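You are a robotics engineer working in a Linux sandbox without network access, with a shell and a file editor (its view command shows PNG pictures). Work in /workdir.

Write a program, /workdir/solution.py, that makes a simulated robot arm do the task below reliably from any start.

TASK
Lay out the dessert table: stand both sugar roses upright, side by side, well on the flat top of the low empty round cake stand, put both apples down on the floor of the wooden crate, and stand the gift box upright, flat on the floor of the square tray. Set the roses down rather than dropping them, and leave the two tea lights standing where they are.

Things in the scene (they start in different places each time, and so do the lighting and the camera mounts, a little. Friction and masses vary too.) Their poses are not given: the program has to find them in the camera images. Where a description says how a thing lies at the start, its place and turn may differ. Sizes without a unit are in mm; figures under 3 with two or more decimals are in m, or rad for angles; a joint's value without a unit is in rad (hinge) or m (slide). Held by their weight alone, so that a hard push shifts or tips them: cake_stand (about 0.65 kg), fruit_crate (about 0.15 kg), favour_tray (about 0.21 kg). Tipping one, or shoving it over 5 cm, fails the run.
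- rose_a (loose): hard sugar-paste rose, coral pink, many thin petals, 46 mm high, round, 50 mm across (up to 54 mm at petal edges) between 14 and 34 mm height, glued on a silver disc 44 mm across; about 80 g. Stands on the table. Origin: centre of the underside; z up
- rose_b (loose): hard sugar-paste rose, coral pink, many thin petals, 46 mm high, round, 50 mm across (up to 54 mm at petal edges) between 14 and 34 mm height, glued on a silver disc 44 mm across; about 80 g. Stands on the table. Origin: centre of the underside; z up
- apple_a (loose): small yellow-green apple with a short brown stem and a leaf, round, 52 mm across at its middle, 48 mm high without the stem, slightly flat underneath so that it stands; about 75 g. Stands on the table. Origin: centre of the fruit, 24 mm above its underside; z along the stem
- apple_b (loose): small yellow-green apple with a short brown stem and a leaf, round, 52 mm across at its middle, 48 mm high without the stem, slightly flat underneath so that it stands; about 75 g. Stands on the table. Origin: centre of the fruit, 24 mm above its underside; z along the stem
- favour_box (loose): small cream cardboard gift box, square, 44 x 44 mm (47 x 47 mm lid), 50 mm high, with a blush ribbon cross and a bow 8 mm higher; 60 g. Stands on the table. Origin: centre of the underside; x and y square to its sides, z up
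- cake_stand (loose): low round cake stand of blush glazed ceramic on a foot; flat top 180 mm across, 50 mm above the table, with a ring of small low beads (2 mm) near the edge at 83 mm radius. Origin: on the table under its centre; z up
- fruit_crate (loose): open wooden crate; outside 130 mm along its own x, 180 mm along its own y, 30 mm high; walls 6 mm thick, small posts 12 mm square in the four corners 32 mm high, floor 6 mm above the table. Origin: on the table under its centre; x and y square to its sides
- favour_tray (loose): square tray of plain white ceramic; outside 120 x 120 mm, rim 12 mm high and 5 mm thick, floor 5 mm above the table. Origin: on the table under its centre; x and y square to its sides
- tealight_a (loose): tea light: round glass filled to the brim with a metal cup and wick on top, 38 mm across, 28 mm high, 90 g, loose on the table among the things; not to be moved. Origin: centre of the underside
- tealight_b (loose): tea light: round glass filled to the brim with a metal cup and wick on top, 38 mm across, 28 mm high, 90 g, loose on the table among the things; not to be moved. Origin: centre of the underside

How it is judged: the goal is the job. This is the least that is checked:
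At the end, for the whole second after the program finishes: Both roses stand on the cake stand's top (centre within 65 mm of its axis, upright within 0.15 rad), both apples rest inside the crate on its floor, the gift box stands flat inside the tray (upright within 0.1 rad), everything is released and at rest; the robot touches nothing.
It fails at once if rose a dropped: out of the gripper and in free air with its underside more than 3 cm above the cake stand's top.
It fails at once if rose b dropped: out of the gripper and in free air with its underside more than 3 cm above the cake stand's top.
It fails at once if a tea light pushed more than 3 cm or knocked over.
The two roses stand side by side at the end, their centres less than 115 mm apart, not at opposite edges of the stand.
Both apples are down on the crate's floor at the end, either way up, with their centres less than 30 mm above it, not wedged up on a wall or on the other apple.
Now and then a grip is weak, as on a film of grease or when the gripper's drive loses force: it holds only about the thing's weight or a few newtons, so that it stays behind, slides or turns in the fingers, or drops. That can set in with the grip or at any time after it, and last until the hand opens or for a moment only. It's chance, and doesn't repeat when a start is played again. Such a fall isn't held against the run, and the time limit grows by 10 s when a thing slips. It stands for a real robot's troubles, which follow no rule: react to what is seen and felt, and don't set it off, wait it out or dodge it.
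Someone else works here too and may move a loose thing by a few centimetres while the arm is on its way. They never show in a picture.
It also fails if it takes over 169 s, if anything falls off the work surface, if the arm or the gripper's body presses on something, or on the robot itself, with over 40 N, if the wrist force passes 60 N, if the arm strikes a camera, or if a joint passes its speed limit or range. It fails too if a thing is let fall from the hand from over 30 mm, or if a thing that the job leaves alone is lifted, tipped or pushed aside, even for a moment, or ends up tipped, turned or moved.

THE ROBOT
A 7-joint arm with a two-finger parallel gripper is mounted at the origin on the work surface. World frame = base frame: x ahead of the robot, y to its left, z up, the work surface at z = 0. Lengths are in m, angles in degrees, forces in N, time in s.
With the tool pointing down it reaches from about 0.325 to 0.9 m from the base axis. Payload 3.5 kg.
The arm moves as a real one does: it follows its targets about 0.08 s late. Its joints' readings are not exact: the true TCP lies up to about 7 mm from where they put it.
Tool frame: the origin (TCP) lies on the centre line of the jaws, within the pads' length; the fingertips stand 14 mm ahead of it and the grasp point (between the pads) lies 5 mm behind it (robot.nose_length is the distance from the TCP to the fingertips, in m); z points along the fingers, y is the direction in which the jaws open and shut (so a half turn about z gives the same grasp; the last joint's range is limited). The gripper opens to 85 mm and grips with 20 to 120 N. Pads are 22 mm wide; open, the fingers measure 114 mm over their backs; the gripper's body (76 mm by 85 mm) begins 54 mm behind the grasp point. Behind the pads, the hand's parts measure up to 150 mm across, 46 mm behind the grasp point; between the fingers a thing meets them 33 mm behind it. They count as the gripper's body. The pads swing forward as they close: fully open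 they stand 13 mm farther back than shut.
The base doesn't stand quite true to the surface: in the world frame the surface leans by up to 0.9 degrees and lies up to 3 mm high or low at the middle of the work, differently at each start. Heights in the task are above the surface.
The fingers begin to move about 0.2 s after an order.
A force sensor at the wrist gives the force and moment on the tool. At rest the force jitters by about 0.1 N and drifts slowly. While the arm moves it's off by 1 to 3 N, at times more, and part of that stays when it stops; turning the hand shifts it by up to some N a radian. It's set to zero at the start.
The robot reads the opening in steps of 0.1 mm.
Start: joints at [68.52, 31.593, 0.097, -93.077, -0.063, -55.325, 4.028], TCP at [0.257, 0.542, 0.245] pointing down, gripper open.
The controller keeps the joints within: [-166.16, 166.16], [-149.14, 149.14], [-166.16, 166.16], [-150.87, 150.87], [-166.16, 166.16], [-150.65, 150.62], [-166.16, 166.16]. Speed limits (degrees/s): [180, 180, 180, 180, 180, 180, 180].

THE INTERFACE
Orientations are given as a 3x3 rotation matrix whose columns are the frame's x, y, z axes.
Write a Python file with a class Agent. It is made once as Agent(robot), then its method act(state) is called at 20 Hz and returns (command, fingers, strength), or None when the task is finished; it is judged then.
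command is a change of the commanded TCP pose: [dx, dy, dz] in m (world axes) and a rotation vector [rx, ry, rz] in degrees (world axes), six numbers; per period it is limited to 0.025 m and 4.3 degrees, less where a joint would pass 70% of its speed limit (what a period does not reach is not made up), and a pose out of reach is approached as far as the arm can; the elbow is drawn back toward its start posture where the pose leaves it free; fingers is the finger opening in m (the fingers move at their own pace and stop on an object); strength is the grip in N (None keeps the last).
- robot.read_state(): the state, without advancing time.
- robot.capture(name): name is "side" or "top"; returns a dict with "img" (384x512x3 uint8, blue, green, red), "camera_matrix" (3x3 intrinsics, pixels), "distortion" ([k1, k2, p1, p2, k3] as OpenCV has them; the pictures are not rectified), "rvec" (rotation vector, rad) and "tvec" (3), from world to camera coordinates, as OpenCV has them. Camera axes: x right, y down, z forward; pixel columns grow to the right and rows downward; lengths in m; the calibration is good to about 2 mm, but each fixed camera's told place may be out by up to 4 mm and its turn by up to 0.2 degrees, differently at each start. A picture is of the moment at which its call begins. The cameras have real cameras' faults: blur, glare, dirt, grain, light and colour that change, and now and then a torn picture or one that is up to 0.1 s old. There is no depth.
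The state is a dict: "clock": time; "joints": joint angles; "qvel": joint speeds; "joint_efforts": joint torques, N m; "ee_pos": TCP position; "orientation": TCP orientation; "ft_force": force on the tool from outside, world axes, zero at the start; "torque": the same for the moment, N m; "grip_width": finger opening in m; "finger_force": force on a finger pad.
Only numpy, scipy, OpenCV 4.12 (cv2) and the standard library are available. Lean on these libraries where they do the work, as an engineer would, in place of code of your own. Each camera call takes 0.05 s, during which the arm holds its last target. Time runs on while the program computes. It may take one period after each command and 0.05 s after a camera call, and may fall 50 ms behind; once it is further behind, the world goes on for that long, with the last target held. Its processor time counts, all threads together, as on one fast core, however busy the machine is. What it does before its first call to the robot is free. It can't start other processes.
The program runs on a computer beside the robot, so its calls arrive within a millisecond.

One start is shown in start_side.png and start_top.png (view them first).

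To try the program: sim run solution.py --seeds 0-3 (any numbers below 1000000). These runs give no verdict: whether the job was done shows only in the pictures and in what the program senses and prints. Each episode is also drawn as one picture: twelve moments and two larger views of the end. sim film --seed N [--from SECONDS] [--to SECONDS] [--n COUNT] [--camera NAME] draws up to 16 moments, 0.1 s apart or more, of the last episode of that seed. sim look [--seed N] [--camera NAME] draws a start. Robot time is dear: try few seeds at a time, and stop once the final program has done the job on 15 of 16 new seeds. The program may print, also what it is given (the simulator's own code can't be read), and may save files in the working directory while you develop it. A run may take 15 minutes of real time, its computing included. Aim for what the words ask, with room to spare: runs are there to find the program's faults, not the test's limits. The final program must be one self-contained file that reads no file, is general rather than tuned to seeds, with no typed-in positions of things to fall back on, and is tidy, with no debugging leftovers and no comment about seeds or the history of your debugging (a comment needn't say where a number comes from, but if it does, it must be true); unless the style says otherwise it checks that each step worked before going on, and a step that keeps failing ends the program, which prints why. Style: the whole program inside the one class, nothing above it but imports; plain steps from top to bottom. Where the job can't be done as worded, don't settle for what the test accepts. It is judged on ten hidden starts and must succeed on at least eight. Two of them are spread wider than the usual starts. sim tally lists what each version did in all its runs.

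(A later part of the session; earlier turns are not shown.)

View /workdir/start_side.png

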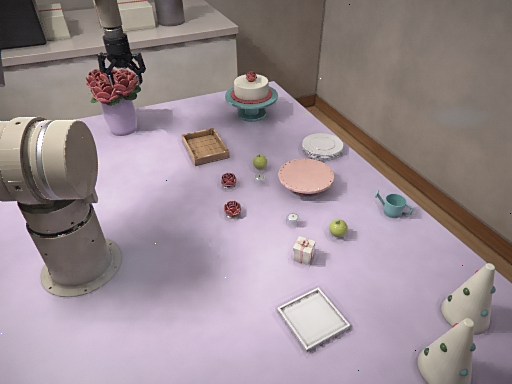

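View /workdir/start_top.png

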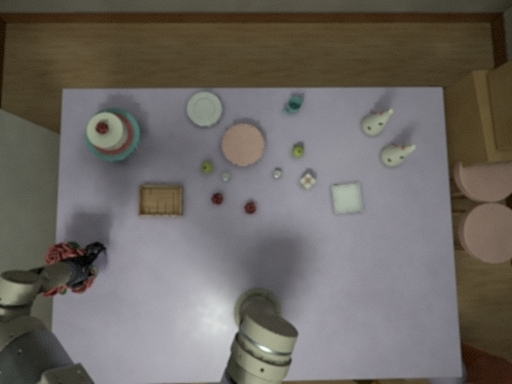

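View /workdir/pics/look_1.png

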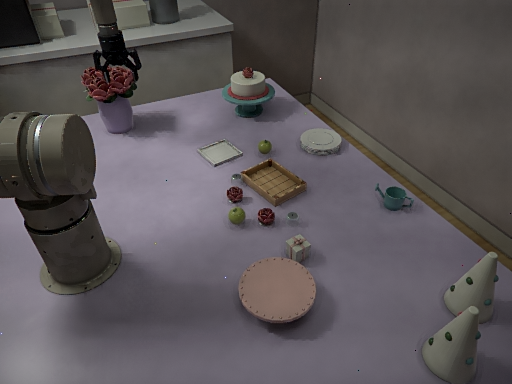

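```bash
cd /workdir; mkdir -p data; cat > cap.py <<'E'
import numpy as np, pickle, os, glob
class Agent:
    def __init__(s, robot):
        s.r=robot
    def act(s, st):
        d={'state':st,'side':[],'top':[]}
        for i in range(6):
            for c in ('side','top'):
                d[c].append(s.r.capture(c))
        n=len(glob.glob('/workdir/data/c*.pkl'))
        pickle.dump(d,open('/workdir/data/c%d_%d.pkl'%(n,os.getpid()),'wb'))
        print(n,os.getpid(),st, [a for a in dir(s.r) if a[0]!='_'], s.r.nose_length)
        for c in ('side','top'): print({k:v for k,v in d[c][0].items() if k!='img'})
        return None
E
time sim run cap.py --seeds 0-3; ls data pics
```

```text
seed 0: ran (1.9 s)
  peaks (forces smoothed over 0.04 s; joint_speed as a share of its limit): {'wrist_N': 0.15, 'joint_speed': 0.0}
  printed:
    0 950 {'clock': 0.0, 'joints': array([ 6.85173573e+01,  3.15942278e+01,  1.90976394e-01, -9.30807990e+01,
            6.18877284e-03, -5.53179371e+01,  4.02818668e+00]), 'qvel': array([-0.27208575, -0.05409385, -0.18311586,  0.03079303,  0.00177495,
            0.14641627,  0.01512375]), 'joint_efforts': array([-8.66945595e-02, -7.04159669e+01, -5.92854650e+00,  1.87330694e+01,
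           -1.24180998e+00, -8.64961165e-02,  6.72668984e-03]), 'ee_pos': array([0.25601464, 0.54276075, 0.24509702]), 'orientation': array([[ 4.27859155e-01,  9.03843888e-01, -1.66393173e-03],
           [ 9.03845420e-01, -4.27858437e-01,  7.83896514e-04],
           [-3.40715532e-06, -1.83933437e-03, -9.99998308e-01]]), 'ft_force': array([0., 0., 0.]), 'torque': array([-0.00172107, -0.00111325, -0.00258876]), 'finger_force': 0.0, 'grip_width': 0.085344} ['PlanningError', 'capture', 'nose_length', 'read_state'] 0.014
    {'camera_matrix': array([[400.16,   0.  , 253.18],
           [  0.  , 400.16, 190.7 ],
           [  0.  ,   0.  ,   1.  ]]), 'distortion': array([0.069, 0.   , 0.   , 0.   , 0.   ]), 'rvec': array([ 2.19412752, -0.45424481,  0.22823614]), 'tvec': array([-0.46604195,  0.16621268,  1.06406215])}
    {'camera_matrix': array([[280.064,   0.   , 254.54 ],
           [  0.   , 280.064, 192.076],
           [  0.   ,   0.   ,   1.   ]]), 'distortion': array([0., 0., 0., 0., 0.]), 'rvec': array([ 2.17255485, -2.18598964,  0.07775457]), 'tvec': array([0.00883972, 0.5098274 , 1.15093106])}
seed 1: ran (1.9 s)
  peaks (forces smoothed over 0.04 s; joint_speed as a share of its limit): {'wrist_N': 0.14, 'joint_speed': 0.0}
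  printed:
    1 951 {'clock': 0.0, 'joints': array([ 6.85275333e+01,  3.15943637e+01,  1.94000354e-01, -9.30809920e+01,
            9.03390979e-03, -5.53254271e+01,  4.02783002e+00]), 'qvel': array([-0.26465036, -0.01269083,  0.03302029,  0.1393717 ,  0.02530844,
            0.04886344,  0.06284231]), 'joint_efforts': array([-8.78712863e-01, -6.95693860e+01, -5.97836517e+00,  1.89351080e+01,
           -1.27780334e+00, -5.73774997e-02,  6.53077339e-03]), 'ee_pos': array([0.25586409, 0.54278535, 0.24508757]), 'orientation': array([[ 4.27677660e-01,  9.03929566e-01, -1.77748398e-03],
           [ 9.03931302e-01, -4.27677142e-01,  6.81356941e-04],
           [-1.44290583e-04, -1.89812455e-03, -9.99998188e-01]]), 'ft_force': array([0., 0., 0.]), 'torque': array([ 0.00255461, -0.00584484,  0.00172925]), 'finger_force': 0.0, 'grip_width': 0.085344} ['PlanningError', 'capture', 'nose_length', 'read_state'] 0.014
    {'camera_matrix': array([[400.16,   0.  , 253.18],
           [  0.  , 400.16, 190.7 ],
           [  0.  ,   0.  ,   1.  ]]), 'distortion': array([0.069, 0.   , 0.   , 0.   , 0.   ]), 'rvec': array([ 2.2065099 , -0.50169638,  0.19428273]), 'tvec': array([-0.45146038,  0.19249618,  1.06754123])}
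    {'camera_matrix': array([[280.064,   0.   , 254.54 ],
           [  0.   , 280.064, 192.076],
           [  0.   ,   0.   ,   1.   ]]), 'distortion': array([0., 0., 0., 0., 0.]), 'rvec': array([ 2.16153352, -2.20566487,  0.0822867 ]), 'tvec': array([0.02843012, 0.50771577, 1.17326344])}
seed 2: ran (1.9 s)
  peaks (forces smoothed over 0.04 s; joint_speed as a share of its limit): {'wrist_N': 0.31, 'joint_speed': 0.0}
  printed:
    2 953 {'clock': 0.0, 'joints': array([ 6.85124732e+01,  3.21031857e+01,  1.86044425e-01, -9.33855281e+01,
            1.92835737e-03, -5.53134191e+01,  4.02799021e+00]), 'qvel': array([-0.02397424, -0.08378056, -0.02392301, -0.05100754,  0.03670597,
            0.05943366,  0.00297413]), 'joint_efforts': array([-1.32051227e-01, -6.71352541e+01, -5.87934225e+00,  1.67380172e+01,
           -1.19999003e+00, -1.40123787e-01, -1.08499806e-03]), 'ee_pos': array([0.25473225, 0.53916379, 0.23811077]), 'orientation': array([[ 4.27916694e-01,  9.03793166e-01, -6.72431462e-03],
           [ 9.03708419e-01, -4.27968830e-01, -1.24005640e-02],
           [-1.40853421e-02, -7.70411373e-04, -9.99900500e-01]]), 'ft_force': array([0., 0., 0.]), 'torque': array([ 0.00064337,  0.00335651, -0.00182808]), 'finger_force': 0.0, 'grip_width': 0.085344} ['PlanningError', 'capture', 'nose_length', 'read_state'] 0.014
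    {'camera_matrix': array([[400.16,   0.  , 253.18],
           [  0.  , 400.16, 190.7 ],
           [  0.  ,   0.  ,   1.  ]]), 'distortion': array([0.069, 0.   , 0.   , 0.   , 0.   ]), 'rvec': array([ 2.21781926, -0.48160448,  0.23814462]), 'tvec': array([-0.47148457,  0.17156795,  1.06993305])}
    {'camera_matrix': array([[280.064,   0.   , 254.54 ],
           [  0.   , 280.064, 192.076],
           [  0.   ,   0.   ,   1.   ]]), 'distortion': array([0., 0., 0., 0., 0.]), 'rvec': array([ 2.20259708, -2.16863389,  0.1089884 ]), 'tvec': array([-0.001299  ,  0.5112795 ,  1.17057378])}
seed 3: ran (1.9 s)
  peaks (forces smoothed over 0.04 s; joint_speed as a share of its limit): {'wrist_N': 0.26, 'joint_speed': 0.0}
  printed:
    3 952 {'clock': 0.0, 'joints': array([ 6.85024809e+01,  3.21054164e+01,  1.81516659e-01, -9.30802950e+01,
            1.01236043e-03, -5.53152979e+01,  4.02804005e+00]), 'qvel': array([-0.10956783,  0.05166829, -0.11936739, -0.00854229, -0.03249079,
           -0.04326406, -0.00449383]), 'joint_efforts': array([ 8.15499808e-01, -6.72396662e+01, -5.55237718e+00,  1.85646891e+01,
           -1.16911644e+00, -1.15103049e-01,  8.11124513e-03]), 'ee_pos': array([0.25593286, 0.54181019, 0.23977959]), 'orientation': array([[ 0.42815788,  0.9036914 , -0.00476347],
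           [ 0.90366072, -0.42818301, -0.00752423],
           [-0.00883921, -0.001083  , -0.99996035]]), 'ft_force': array([0., 0., 0.]), 'torque': array([-0.00170021, -0.00236359, -0.00361435]), 'finger_force': 0.0, 'grip_width': 0.085344} ['PlanningError', 'capture', 'nose_length', 'read_state'] 0.014
    {'camera_matrix': array([[400.16,   0.  , 253.18],
           [  0.  , 400.16, 190.7 ],
           [  0.  ,   0.  ,   1.  ]]), 'distortion': array([0.069, 0.   , 0.   , 0.   , 0.   ]), 'rvec': array([ 2.19605419, -0.46386377,  0.25504962]), 'tvec': array([-0.45090484,  0.16330516,  1.04165179])}
    {'camera_matrix': array([[280.064,   0.   , 254.54 ],
           [  0.   , 280.064, 192.076],
           [  0.   ,   0.   ,   1.   ]]), 'distortion': array([0., 0., 0., 0., 0.]), 'rvec': array([ 2.20501977, -2.15478916,  0.05734161]), 'tvec': array([0.02188198, 0.48996359, 1.1771505 ])}
4 run
data:
c0_950.pkl
c1_951.pkl
c2_953.pkl
c3_952.pkl

pics:
look_1.png

real	0m12.317s
user	0m0.059s
sys	0m0.008s
```

```bash
cd /workdir; for s in 4 5 6 7 8 9 10 11 12 13 14 15; do sim look --seed $s --camera side >/dev/null; cp pics/look_$s.png data/ls_$s.png;  sim look --seed $s --camera top > /dev/null; ls pics/*_$s*; cp pics/look_$s.png data/lt_$s.png; done; cat > v1.py <<'E'
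import numpy as np,cv2,pickle,glob
rows=[]
for f in sorted(glob.glob('data/c*.pkl')):
    d=pickle.load(open(f,'rb'))
    s=np.median([c['img'] for c in d['side']],0).astype('uint8')
    t=np.median([c['img'] for c in d['top']],0).astype('uint8')
    for c in ('side','top'):
        R=cv2.Rodrigues(d[c][0]['rvec'])[0]; print(c,-R.T@d[c][0]['tvec'], [int(x['img'].mean()) for x in d[c]])
    rows.append(np.hstack([cv2.resize(s[100:370,160:420],None,fx=3,fy=3,interpolation=cv2.INTER_CUBIC),cv2.resize(t[80:282,120:400],(1120,810),interpolation=cv2.INTER_CUBIC)]))
cv2.imwrite('a.png',np.vstack(rows[:2]));cv2.imwrite('b.png',np.vstack(rows[2:]))
for c in 'st':
  im=[cv2.imread(f'data/l{c}_{s}.png') for s in range(4,16)]
  cv2.imwrite(f'm{c}.png',np.vstack([np.hstack(im[i:i+4]) for i in (0,4,8)]))
E
python3 v1.py
```

View /workdir/a.png

View /workdir/b.png

View /workdir/ms.png

View /workdir/mt.png

```text
pics/look_5.png
pics/look_6.png
pics/look_7.png
pics/look_8.png
pics/look_9.png
pics/look_10.png
pics/look_11.png
pics/look_12.png
pics/look_13.png
pics/look_14.png
pics/look_15.png
side [ 0.12959809 -0.86188697  0.78575136] [154, 162, 154, 154, 139, 154]
top [ 4.19650237e-01 -8.18296393e-04  1.18681820e+00] [103, 102, 102, 101, 102, 102]
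side [ 0.13893302 -0.84009651  0.80959929] [88, 119, 109, 110, 107, 110]
top [0.41931332 0.01990143 1.20785386] [73, 73, 73, 73, 73, 73]
side [ 0.12246466 -0.84659868  0.81533003] [146, 146, 141, 146, 146, 146]
top [0.41079461 0.02423193 1.20926093] [64, 63, 63, 64, 64, 62]
side [ 0.09731321 -0.83674425  0.77808188] [70, 72, 64, 70, 53, 70]
top [0.40924309 0.01467524 1.20769664] [97, 97, 96, 95, 96, 97]
cp: cannot stat 'pics/look_4.png': No such file or directory
ls: cannot access 'pics/*_4*': No such file or directory
cp: cannot stat 'pics/look_4.png': No such file or directory
cp: cannot stat 'pics/look_5.png': No such file or directory
[ WARN:0@0.545] global loadsave.cpp:275 findDecoder imread_('data/ls_4.png'): can't open/read file: check file path/integrity
[ WARN:0@0.545] global loadsave.cpp:275 findDecoder imread_('data/ls_5.png'): can't open/read file: check file path/integrity
Traceback (most recent call last):
  File "/workdir/v1.py", line 13, in <module>
    cv2.imwrite(f'm{c}.png',np.vstack([np.hstack(im[i:i+4]) for i in (0,4,8)]))
                                       ~~~~~~~~~^^^^^^^^^^^
ValueError: all the input arrays must have same number of dimensions, but the array at index 0 has 1 dimension(s) and the array at index 2 has 3 dimension(s)
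```

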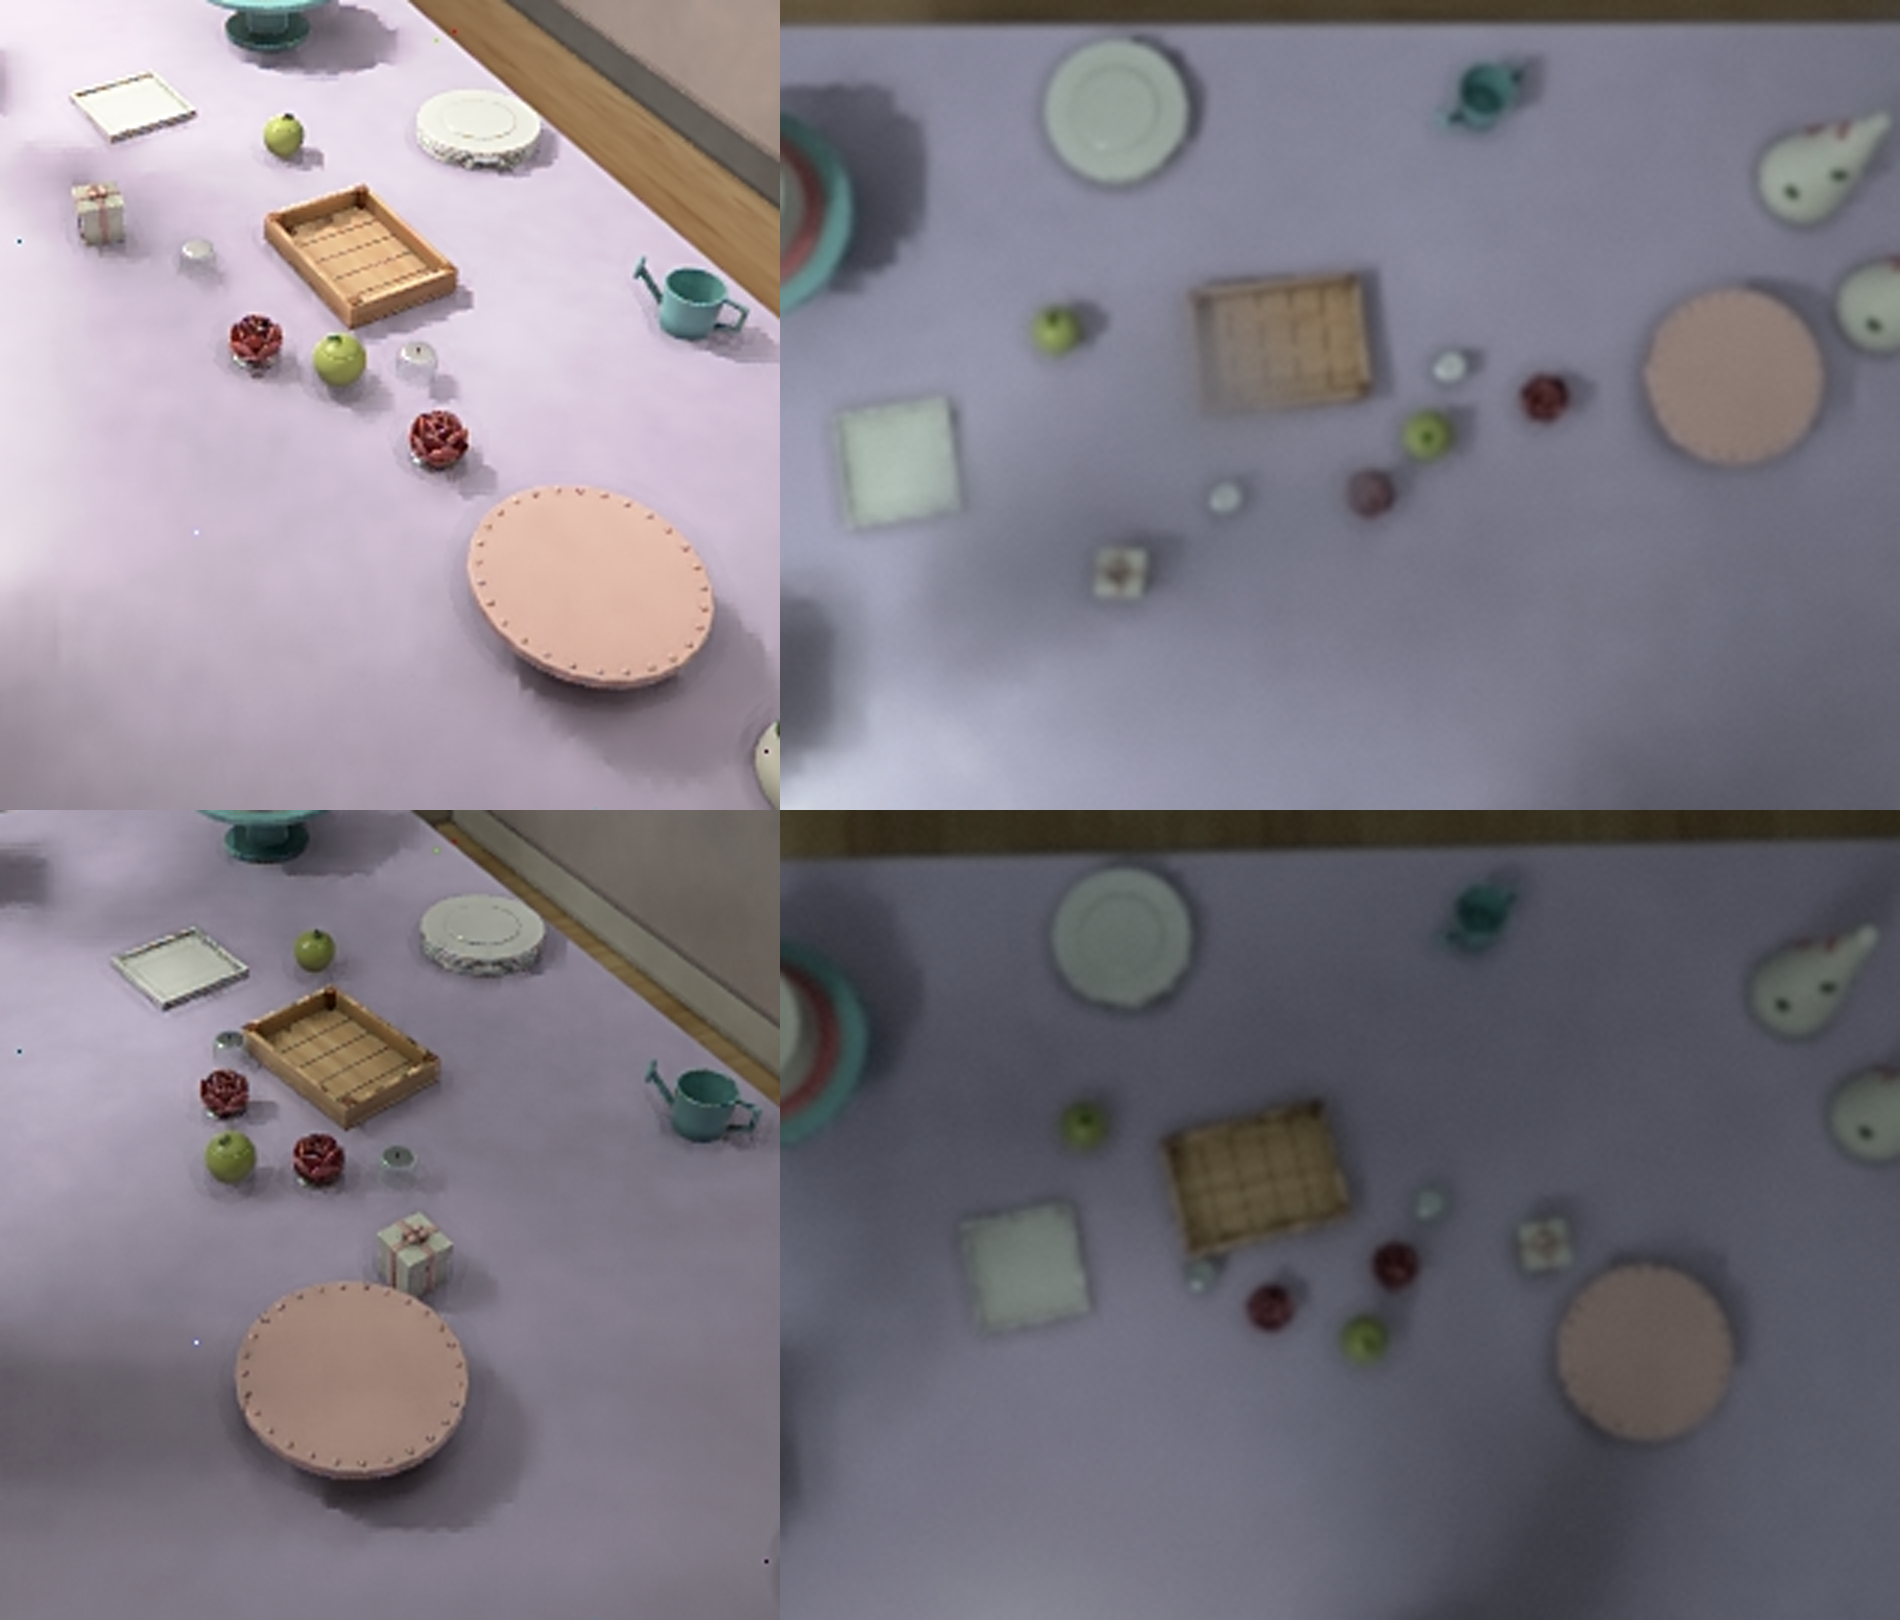

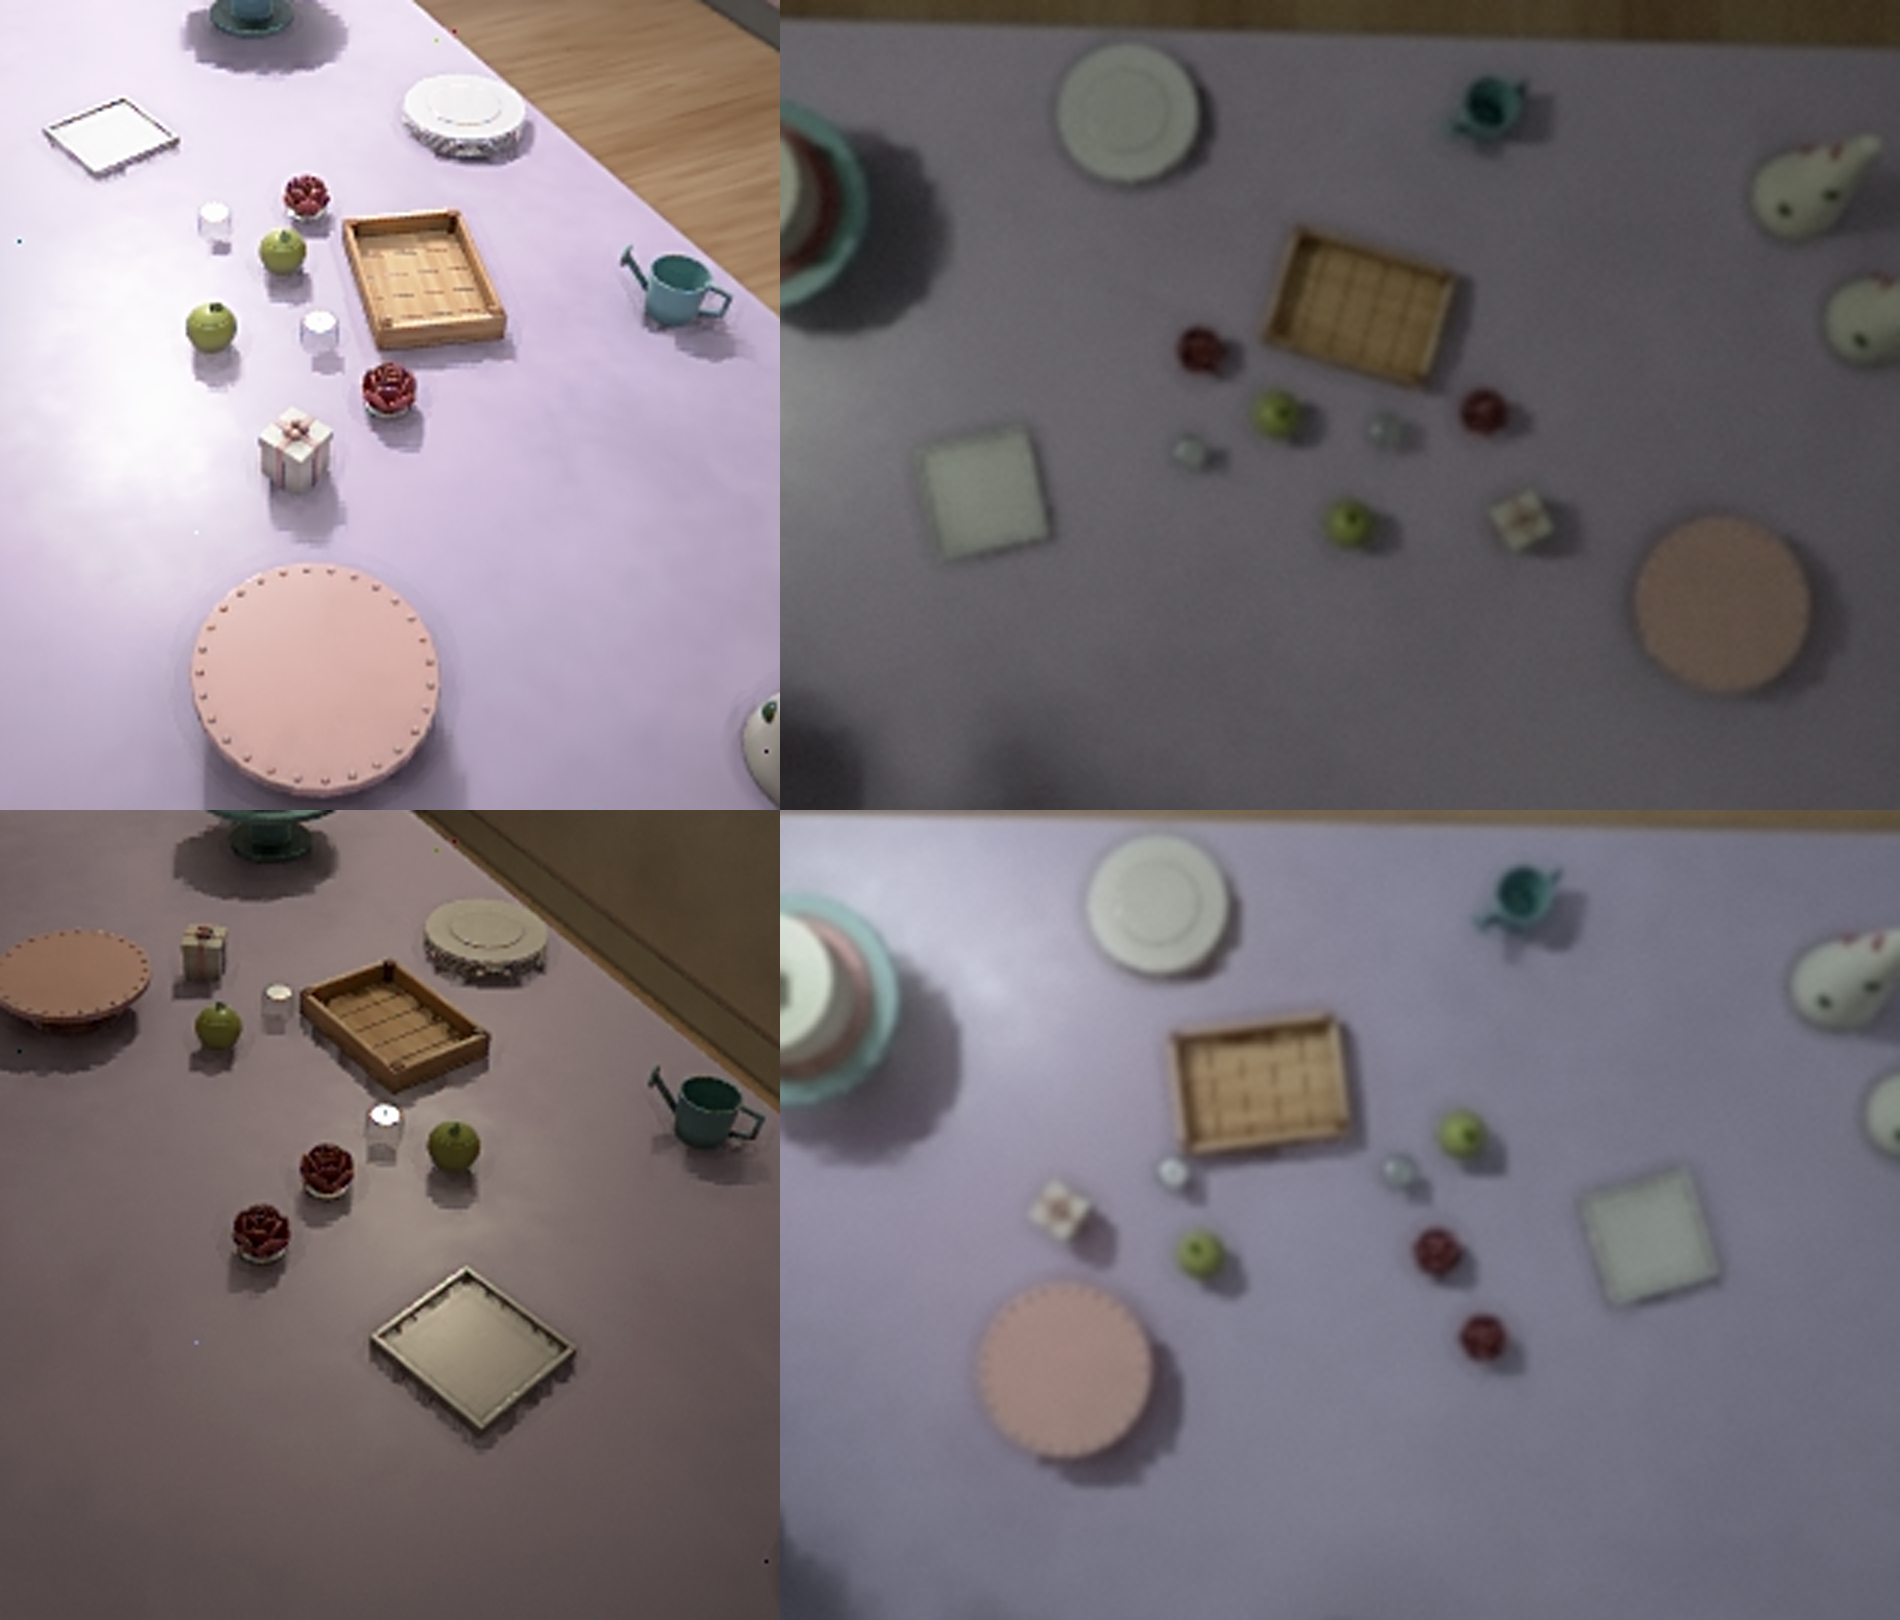

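```text
The path /workdir/ms.png does not exist. Please provide a valid path.
```

```text
The path /workdir/mt.png does not exist. Please provide a valid path.
```

```bash
cd /workdir; ls -la pics data; sim look --seed 4 --camera top; ls pics; md5sum data/l*png
```

```text
data:
total 32816
drwxr-xr-x 2 agent agent    4096 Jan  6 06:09 .
drwxr-xr-x 4 agent agent    4096 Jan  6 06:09 ..
-rw-r--r-- 1 agent agent 7082908 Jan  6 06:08 c0_950.pkl
-rw-r--r-- 1 agent agent 7082908 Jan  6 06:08 c1_951.pkl
-rw-r--r-- 1 agent agent 7082908 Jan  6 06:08 c2_953.pkl
-rw-r--r-- 1 agent agent 7082908 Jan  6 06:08 c3_952.pkl
-rw-r--r-- 1 agent agent  246607 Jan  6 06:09 ls_10.png
-rw-r--r-- 1 agent agent  270059 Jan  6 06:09 ls_11.png
-rw-r--r-- 1 agent agent  229862 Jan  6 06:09 ls_12.png
-rw-r--r-- 1 agent agent  270037 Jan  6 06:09 ls_13.png
-rw-r--r-- 1 agent agent  221089 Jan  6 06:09 ls_14.png
-rw-r--r-- 1 agent agent  245333 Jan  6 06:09 ls_15.png
-rw-r--r-- 1 agent agent  261598 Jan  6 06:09 ls_6.png
-rw-r--r-- 1 agent agent  255568 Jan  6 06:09 ls_7.png
-rw-r--r-- 1 agent agent  247971 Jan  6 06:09 ls_8.png
-rw-r--r-- 1 agent agent  237624 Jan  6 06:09 ls_9.png
-rw-r--r-- 1 agent agent  246607 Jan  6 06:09 lt_10.png
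-rw-r--r-- 1 agent agent  270059 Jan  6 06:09 lt_11.png
-rw-r--r-- 1 agent agent  229862 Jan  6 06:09 lt_12.png
-rw-r--r-- 1 agent agent  270037 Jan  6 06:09 lt_13.png
-rw-r--r-- 1 agent agent  221089 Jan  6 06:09 lt_14.png
-rw-r--r-- 1 agent agent  245333 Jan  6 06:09 lt_15.png
-rw-r--r-- 1 agent agent  242411 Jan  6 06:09 lt_5.png
-rw-r--r-- 1 agent agent  261598 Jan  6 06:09 lt_6.png
-rw-r--r-- 1 agent agent  255568 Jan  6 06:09 lt_7.png
-rw-r--r-- 1 agent agent  247971 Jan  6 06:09 lt_8.png
-rw-r--r-- 1 agent agent  237624 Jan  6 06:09 lt_9.png

pics:
total 6036
drwxr-xr-x 2 agent agent   4096 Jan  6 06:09 .
drwxr-xr-x 4 agent agent   4096 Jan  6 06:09 ..
-rw-r--r-- 1 agent agent 221620 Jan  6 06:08 look_1.png
-rw-r--r-- 1 agent agent 246607 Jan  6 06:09 look_10.png
-rw-r--r-- 1 agent agent 270059 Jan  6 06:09 look_11.png
-rw-r--r-- 1 agent agent 229862 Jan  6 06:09 look_12.png
-rw-r--r-- 1 agent agent 270037 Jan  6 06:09 look_13.png
-rw-r--r-- 1 agent agent 221089 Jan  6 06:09 look_14.png
-rw-r--r-- 1 agent agent 245333 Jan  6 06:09 look_15.png
-rw-r--r-- 1 agent agent 233961 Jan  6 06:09 look_16.png
-rw-r--r-- 1 agent agent 229569 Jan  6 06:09 look_17.png
-rw-r--r-- 1 agent agent 230113 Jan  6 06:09 look_18.png
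-rw-r--r-- 1 agent agent 242112 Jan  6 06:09 look_19.png
-rw-r--r-- 1 agent agent 330290 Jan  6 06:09 look_2.png
-rw-r--r-- 1 agent agent 209295 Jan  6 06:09 look_20.png
-rw-r--r-- 1 agent agent 255298 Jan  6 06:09 look_21.png
-rw-r--r-- 1 agent agent 269163 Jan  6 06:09 look_22.png
-rw-r--r-- 1 agent agent 244117 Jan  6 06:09 look_23.png
-rw-r--r-- 1 agent agent 218555 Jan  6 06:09 look_24.png
-rw-r--r-- 1 agent agent 241191 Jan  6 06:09 look_25.png
-rw-r--r-- 1 agent agent 243608 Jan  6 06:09 look_3.png
-rw-r--r-- 1 agent agent 220904 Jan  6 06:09 look_4.png
-rw-r--r-- 1 agent agent 242411 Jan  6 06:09 look_5.png
-rw-r--r-- 1 agent agent 261598 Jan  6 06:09 look_6.png
-rw-r--r-- 1 agent agent 255568 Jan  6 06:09 look_7.png
-rw-r--r-- 1 agent agent 247971 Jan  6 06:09 look_8.png
-rw-r--r-- 1 agent agent 237624 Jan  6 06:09 look_9.png
picture: /workdir/pics/look_26.png
look_1.png
look_10.png
look_11.png
look_12.png
look_13.png
look_14.png
look_15.png
look_16.png
look_17.png
look_18.png
look_19.png
look_2.png
look_20.png
look_21.png
look_22.png
look_23.png
look_24.png
look_25.png
look_26.png
look_3.png
look_4.png
look_5.png
look_6.png
look_7.png
look_8.png
look_9.png
25867e654168d7c24c6f79297bf14c79  data/ls_10.png
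a9238ae4c61f8d4e1eddfb8b45913c5b  data/ls_11.png
798d77bfccc272811138c1a3cb55a972  data/ls_12.png
c8305ae7b2f995a0e12d6bebf690328a  data/ls_13.png
58888f705dc5094593b7b035fb77ec72  data/ls_14.png
095d46c2c87b4dec05489f825e76db6f  data/ls_15.png
1785ccaa824d217d954a10a28b8263f3  data/ls_6.png
e375ddd66d11783bf8e8f735e1c6f715  data/ls_7.png
29b0ad8102adf3afa1e81e8774b9083a  data/ls_8.png
af6d4f9c754f4b2c3cc331391095791c  data/ls_9.png
25867e654168d7c24c6f79297bf14c79  data/lt_10.png
a9238ae4c61f8d4e1eddfb8b45913c5b  data/lt_11.png
798d77bfccc272811138c1a3cb55a972  data/lt_12.png
c8305ae7b2f995a0e12d6bebf690328a  data/lt_13.png
58888f705dc5094593b7b035fb77ec72  data/lt_14.png
095d46c2c87b4dec05489f825e76db6f  data/lt_15.png
cbaed511b125e31db4f6edb7414fca73  data/lt_5.png
1785ccaa824d217d954a10a28b8263f3  data/lt_6.png
e375ddd66d11783bf8e8f735e1c6f715  data/lt_7.png
29b0ad8102adf3afa1e81e8774b9083a  data/lt_8.png
af6d4f9c754f4b2c3cc331391095791c  data/lt_9.png
```

```bash
cd /workdir; rm data/l*png; python3 -c "
import cv2,numpy as np
for c,o in (('s',2),('t',3)):
  im=[cv2.imread(f'pics/look_{o+2*s}.png') for s in range(12)]
  cv2.imwrite(f'm{c}.png',np.vstack([np.hstack(im[i:i+4]) for i in (0,4,8)]))"
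```

View /workdir/ms.png

View /workdir/mt.png

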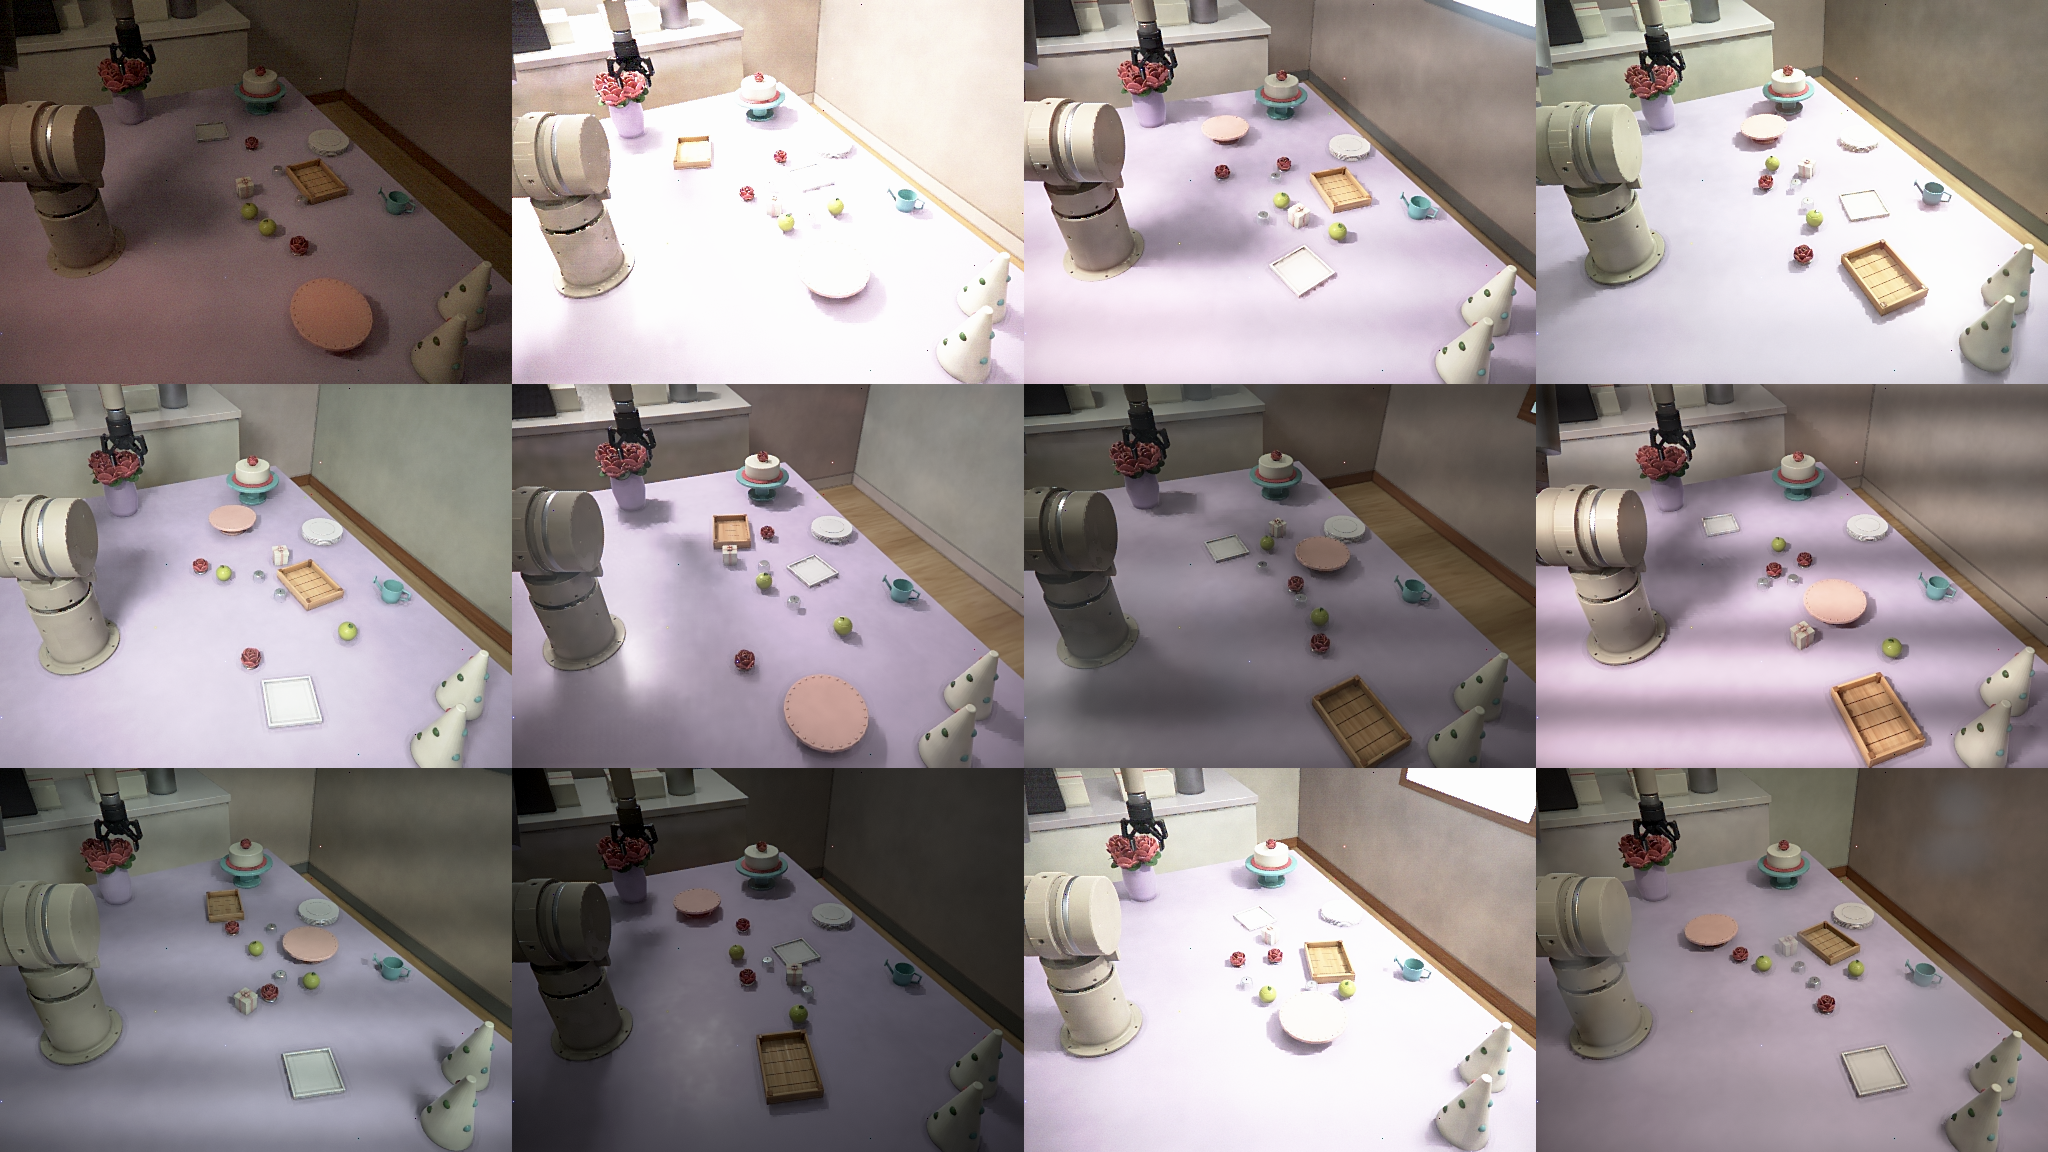

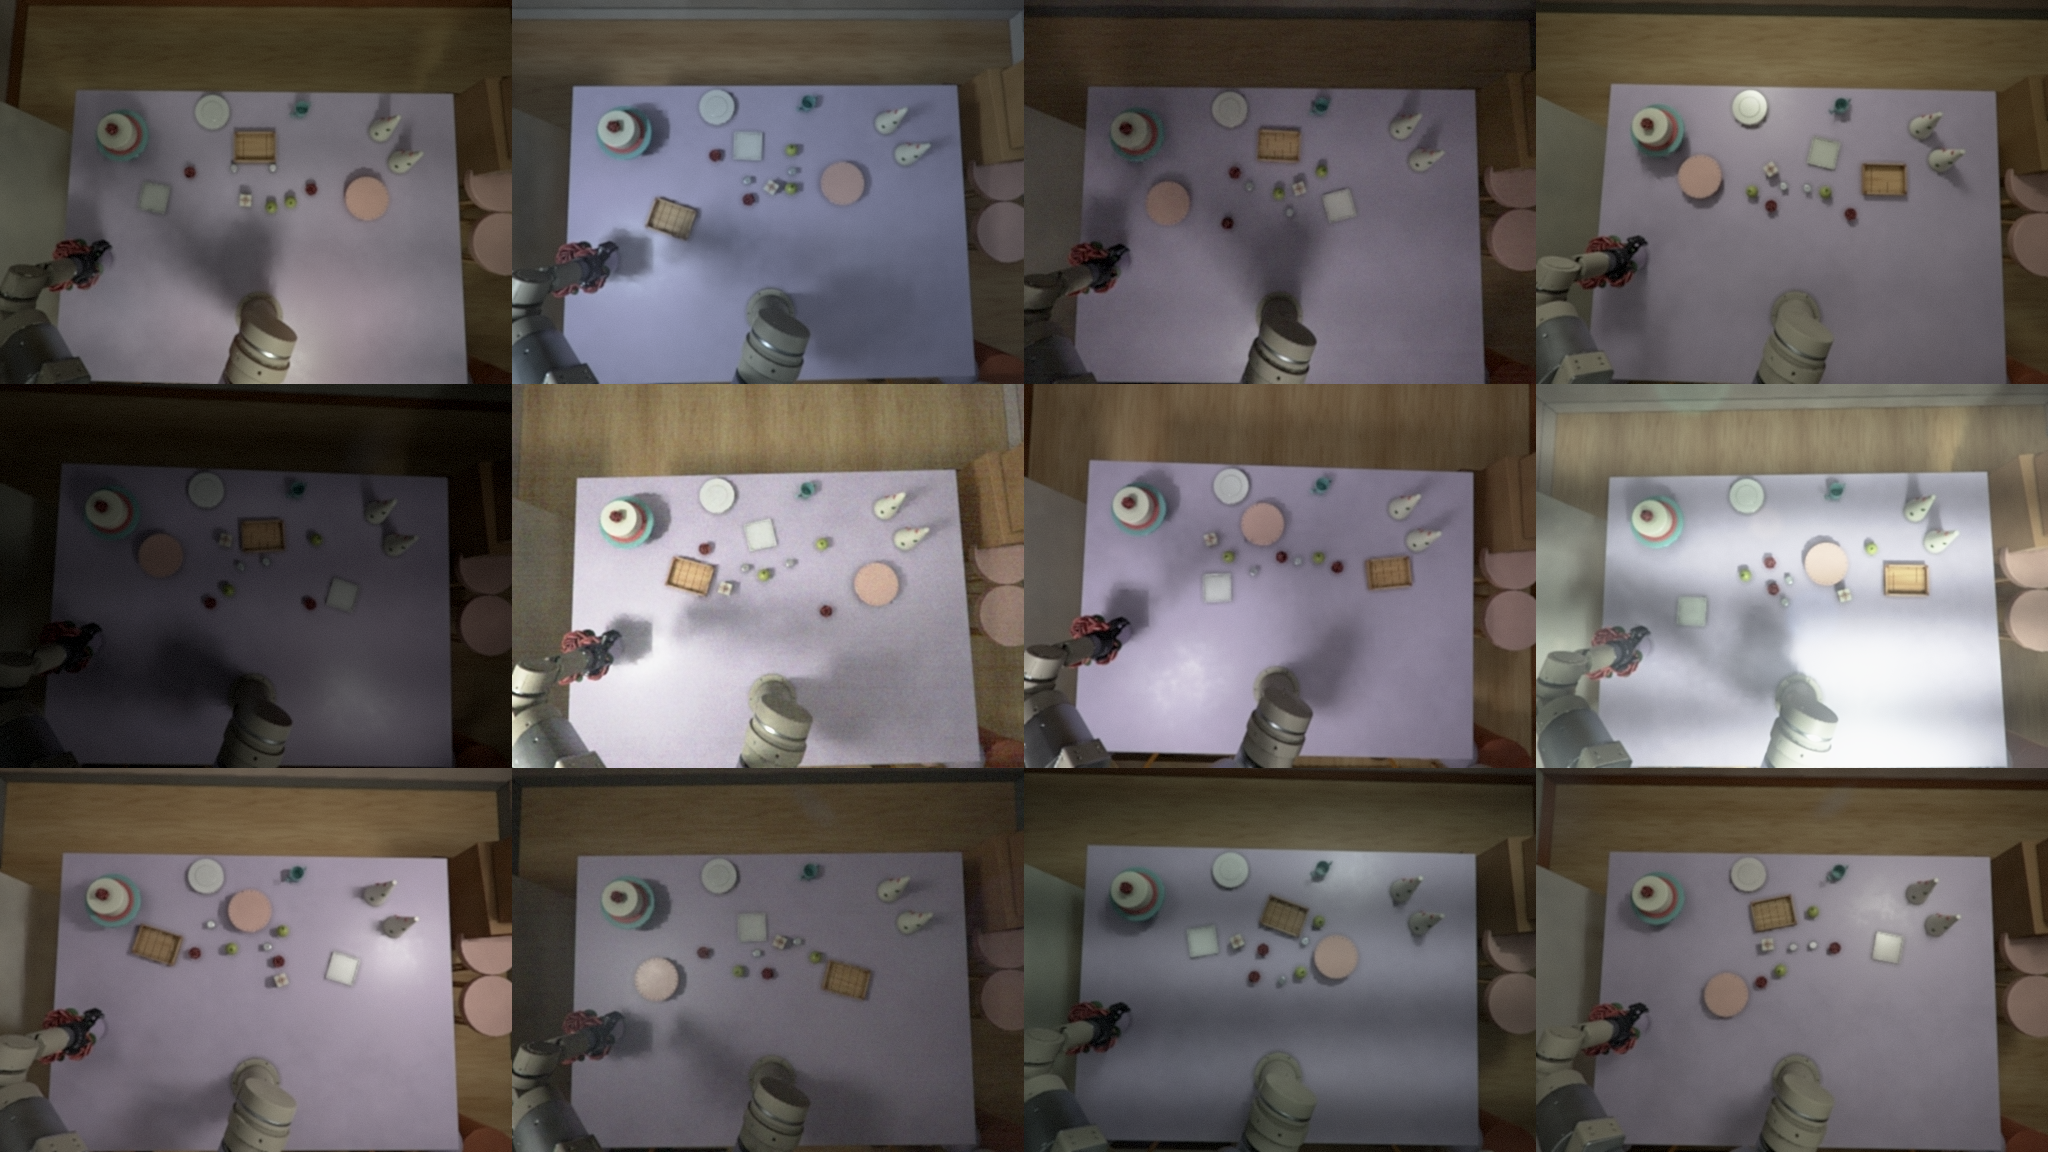

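```bash
cd /workdir; cat > exp.py <<'E'
import numpy as np, pickle, os
from scipy.spatial.transform import Rotation as Rot
class Agent:
    def __init__(s, robot):
        s.r=robot; s.g=s.run(); s.log=[]; s.pics=[]; s.w=0.085; s.tag=''
    def act(s, st):
        s.st=st; s.log.append((s.tag,st))
        c=next(s.g,None)
        if c is None:
            pickle.dump((s.log,s.pics),open('/workdir/data/e_%d.pkl'%os.getpid(),'wb')); print(os.getpid()); return None
        return c,s.w,40
    def snap(s,n=1):
        s.pics.append((s.r.read_state(),{c:[s.r.capture(c) for i in range(n)] for c in ('side','top')}))
    def move(s,p,yaw,v=0.35):
        R=Rot.from_euler('z',yaw,degrees=True)*Rot.from_euler('x',180,degrees=True)
        d=np.r_[np.array(p)-s.st['ee_pos'],(R*Rot.from_matrix(s.st['orientation']).inv()).as_rotvec(degrees=True)]
        n=int(max(np.linalg.norm(d[:3])/v*1.57,np.linalg.norm(d[3:])/70*1.57,0.4)*20)
        for k in np.diff((1-np.cos(np.linspace(0,np.pi,n+1)))/2): yield d*k
        for i in range(8): yield np.zeros(6)
        print(round(s.st['clock'],2),p,np.round((s.st['ee_pos']-p)*1000,1),np.round((R*Rot.from_matrix(s.st['orientation']).inv()).as_rotvec(degrees=True),2),s.st['joints'].round(0),s.st['ft_force'].round(2))
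    def run(s):
        s.snap(3)
        yield from s.move([.257,.52,.32],64)
        yield from s.move([.27,.27,.30],45)
        s.snap(4)
        s.w=0; s.tag='close'
        for p in ([.36,.2],[.36,-.2]):
            s.tag='m'
            yield from s.move(p+[.15],0)
            yield from s.move(p+[.032],0)
            s.tag='probe'
            f0=s.st['ft_force']
            for i in range(80):
                yield np.array([0,0,-.0005,0,0,0])
                if s.st['ft_force'][2]-f0[2]>3: break
            for i in range(6): yield np.zeros(6)
            s.tag='m'
            yield from s.move(p+[.15],0)
        s.w=.085
        for p,y in (([.5,-.35,.13],-30),([.5,0,.13],90),([.68,0,.15],0),([.5,.3,.13],-30)):
            yield from s.move(p,y); s.snap(2)
        yield from s.move([.27,.27,.30],45)
        s.snap(4)
E
sim run exp.py --seeds 5,2 ; ls data pics | grep -v look
```

```text
seed 5: ran (27.9 s)
  peaks (forces smoothed over 0.04 s; joint_speed as a share of its limit): {'wrist_N': 27.02, 'joint_speed': 0.34}
  printed:
    1.1 [0.257, 0.52, 0.32] [1.6 1.4 0.2] [-0.05  0.12  0.03] [ 68.  26.  -0. -91.   0. -64.   4.] [-0.06 -0.33  0.65]
    2.6 [0.27, 0.27, 0.3] [0.4 1.1 1.7] [-0.18  0.11  0.03] [  63.   11.  -13. -117.    3.  -52.    3.] [ 0.4  -0.06  0.16]
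    4.4 [0.36, 0.2, 0.15] [0.1 0.3 0.6] [-0.03  0.06 -0.07] [  46.   30.  -16. -121.   15.  -31.   19.] [ 0.86 -0.15  0.29]
    5.3 [0.36, 0.2, 0.032] [0.9 0.2 0.8] [-0.04  0.11  0.02] [  39.   43.   -6. -125.   19.  -13.   16.] [ 0.76 -0.3  -0.48]
    8.15 [0.36, 0.2, 0.15] [-0.6 -0.7 -2.3] [ 0.14 -0.14  0.02] [  43.   29.  -12. -122.   11.  -30.   23.] [ 0.46 -0.23  0.03]
    10.3 [0.36, -0.2, 0.15] [0.8 1.2 1.5] [-0.15  0.15 -0.14] [ -18.   27.   -7. -124.    7.  -29.  -30.] [ 0.45 -0.18 -0.43]
    11.2 [0.36, -0.2, 0.032] [ 1.2 -1.   1.4] [0.09 0.21 0.09] [ -21.   42.   -3. -127.   11.  -11.  -34.] [ 0.55  0.07 -0.23]
    14.65 [0.36, -0.2, 0.15] [-1.1  0.3 -2.1] [-0.05 -0.2   0.03] [ -16.   28.   -9. -123.    9.  -29.  -32.] [ 0.85 -0.07  0.17]
    15.95 [0.5, -0.35, 0.13] [1.  0.2 1.7] [ 0.11  0.12 -0.06] [-26.  43.  -9. -93.   9. -44.  -8.] [ 0.33 -0.2  -0.15]
    19.2 [0.5, 0, 0.13] [ 0.2 -0.6 -0.4] [-0.02  0.05  0.02] [  -3.   31.   10. -118.  -10.  -32.  -76.] [-0.28 -0.21  0.19]
    21.8 [0.68, 0, 0.15] [-0.4  0.1 -0. ] [-0.04 -0.04  0.01] [  7.  47.  -7. -81.   6. -53.  -1.] [ 0.81 -0.02  0.16]
    23.95 [0.5, 0.3, 0.13] [ 0.4 -0.3  0.2] [0.02 0.04 0.02] [ 42.  42. -11. -97.  11. -42.  55.] [ 0.37 -0.56  0.14]
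    26.2 [0.27, 0.27, 0.3] [-0.1  0.  -0.4] [ 0.05 -0.01 -0.03] [  53.    8.   -1. -120.    0.  -52.    6.] [0.38 0.12 0.02]
    4823
seed 2: ran (27.95 s)
  peaks (forces smoothed over 0.04 s; joint_speed as a share of its limit): {'wrist_N': 25.53, 'joint_speed': 0.34}; upsets: ['rose_a was moved 19 mm at 20.1 s']
  printed:
    1.1 [0.257, 0.52, 0.32] [1.7 2.3 4.6] [-0.45  0.26  0.02] [ 68.  25.  -0. -90.   0. -64.   4.] [ 0.01 -0.08  0.01]
    2.6 [0.27, 0.27, 0.3] [0.5 1.1 2.6] [-0.24  0.18  0.03] [  63.   11.  -13. -117.    3.  -52.    3.] [-0.19 -0.19 -0.03]
    4.4 [0.36, 0.2, 0.15] [0.1 0.3 0.6] [-0.02  0.06 -0.07] [  46.   30.  -16. -121.   15.  -31.   19.] [-0.47 -0.06 -0.31]
    5.3 [0.36, 0.2, 0.032] [0.9 0.2 0.8] [-0.04  0.11  0.02] [  39.   43.   -6. -125.   19.  -13.   16.] [-0.61 -0.04 -0.56]
    8.25 [0.36, 0.2, 0.15] [-0.6 -0.6 -2.1] [ 0.13 -0.14  0.02] [  43.   29.  -12. -122.   11.  -30.   23.] [-0.67 -0.06 -0.08]
    10.4 [0.36, -0.2, 0.15] [0.8 1.2 1.3] [-0.14  0.15 -0.13] [ -18.   27.   -7. -124.    7.  -29.  -30.] [-0.67 -0.13 -0.25]
    11.3 [0.36, -0.2, 0.032] [ 1.2 -1.   1.4] [0.09 0.21 0.09] [ -21.   42.   -3. -127.   11.  -11.  -34.] [-0.68  0.02 -0.05]
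    14.7 [0.36, -0.2, 0.15] [-1.1  0.3 -1.9] [-0.05 -0.2   0.03] [ -16.   28.   -9. -123.    9.  -29.  -32.] [-0.26  0.01  0.1 ]
    16.0 [0.5, -0.35, 0.13] [1.1 0.3 1.6] [ 0.11  0.12 -0.07] [-26.  43.  -9. -93.   9. -44.  -8.] [-0.83 -0.03 -0.26]
    19.25 [0.5, 0, 0.13] [ 0.2 -0.6 -0.4] [-0.02  0.05  0.02] [  -3.   31.   10. -118.  -10.  -32.  -76.] [-0.25  0.17 -0.  ]
    21.85 [0.68, 0, 0.15] [-0.3  0.1 -0. ] [-0.04 -0.04  0.01] [  7.  47.  -7. -81.   6. -53.  -1.] [-0.41 -0.37  0.01]
    24.0 [0.5, 0.3, 0.13] [ 0.4 -0.3  0.2] [0.02 0.04 0.02] [ 42.  42. -11. -97.  11. -42.  55.] [-0.6  -0.21  0.08]
    26.25 [0.27, 0.27, 0.3] [-0.1  0.  -0.4] [ 0.05 -0.   -0.03] [  53.    8.   -1. -120.    0.  -52.    6.] [-0.28 -0.27 -0.01]
    4821
seed 2 drawn, picture: /workdir/pics/film_6_2.png
seed 5 drawn, picture: /workdir/pics/film_6_5.png
2 run
data:
c0_950.pkl
c1_951.pkl
c2_953.pkl
c3_952.pkl
e_4821.pkl
e_4823.pkl

pics:
film_6_2.png
film_6_5.png
```

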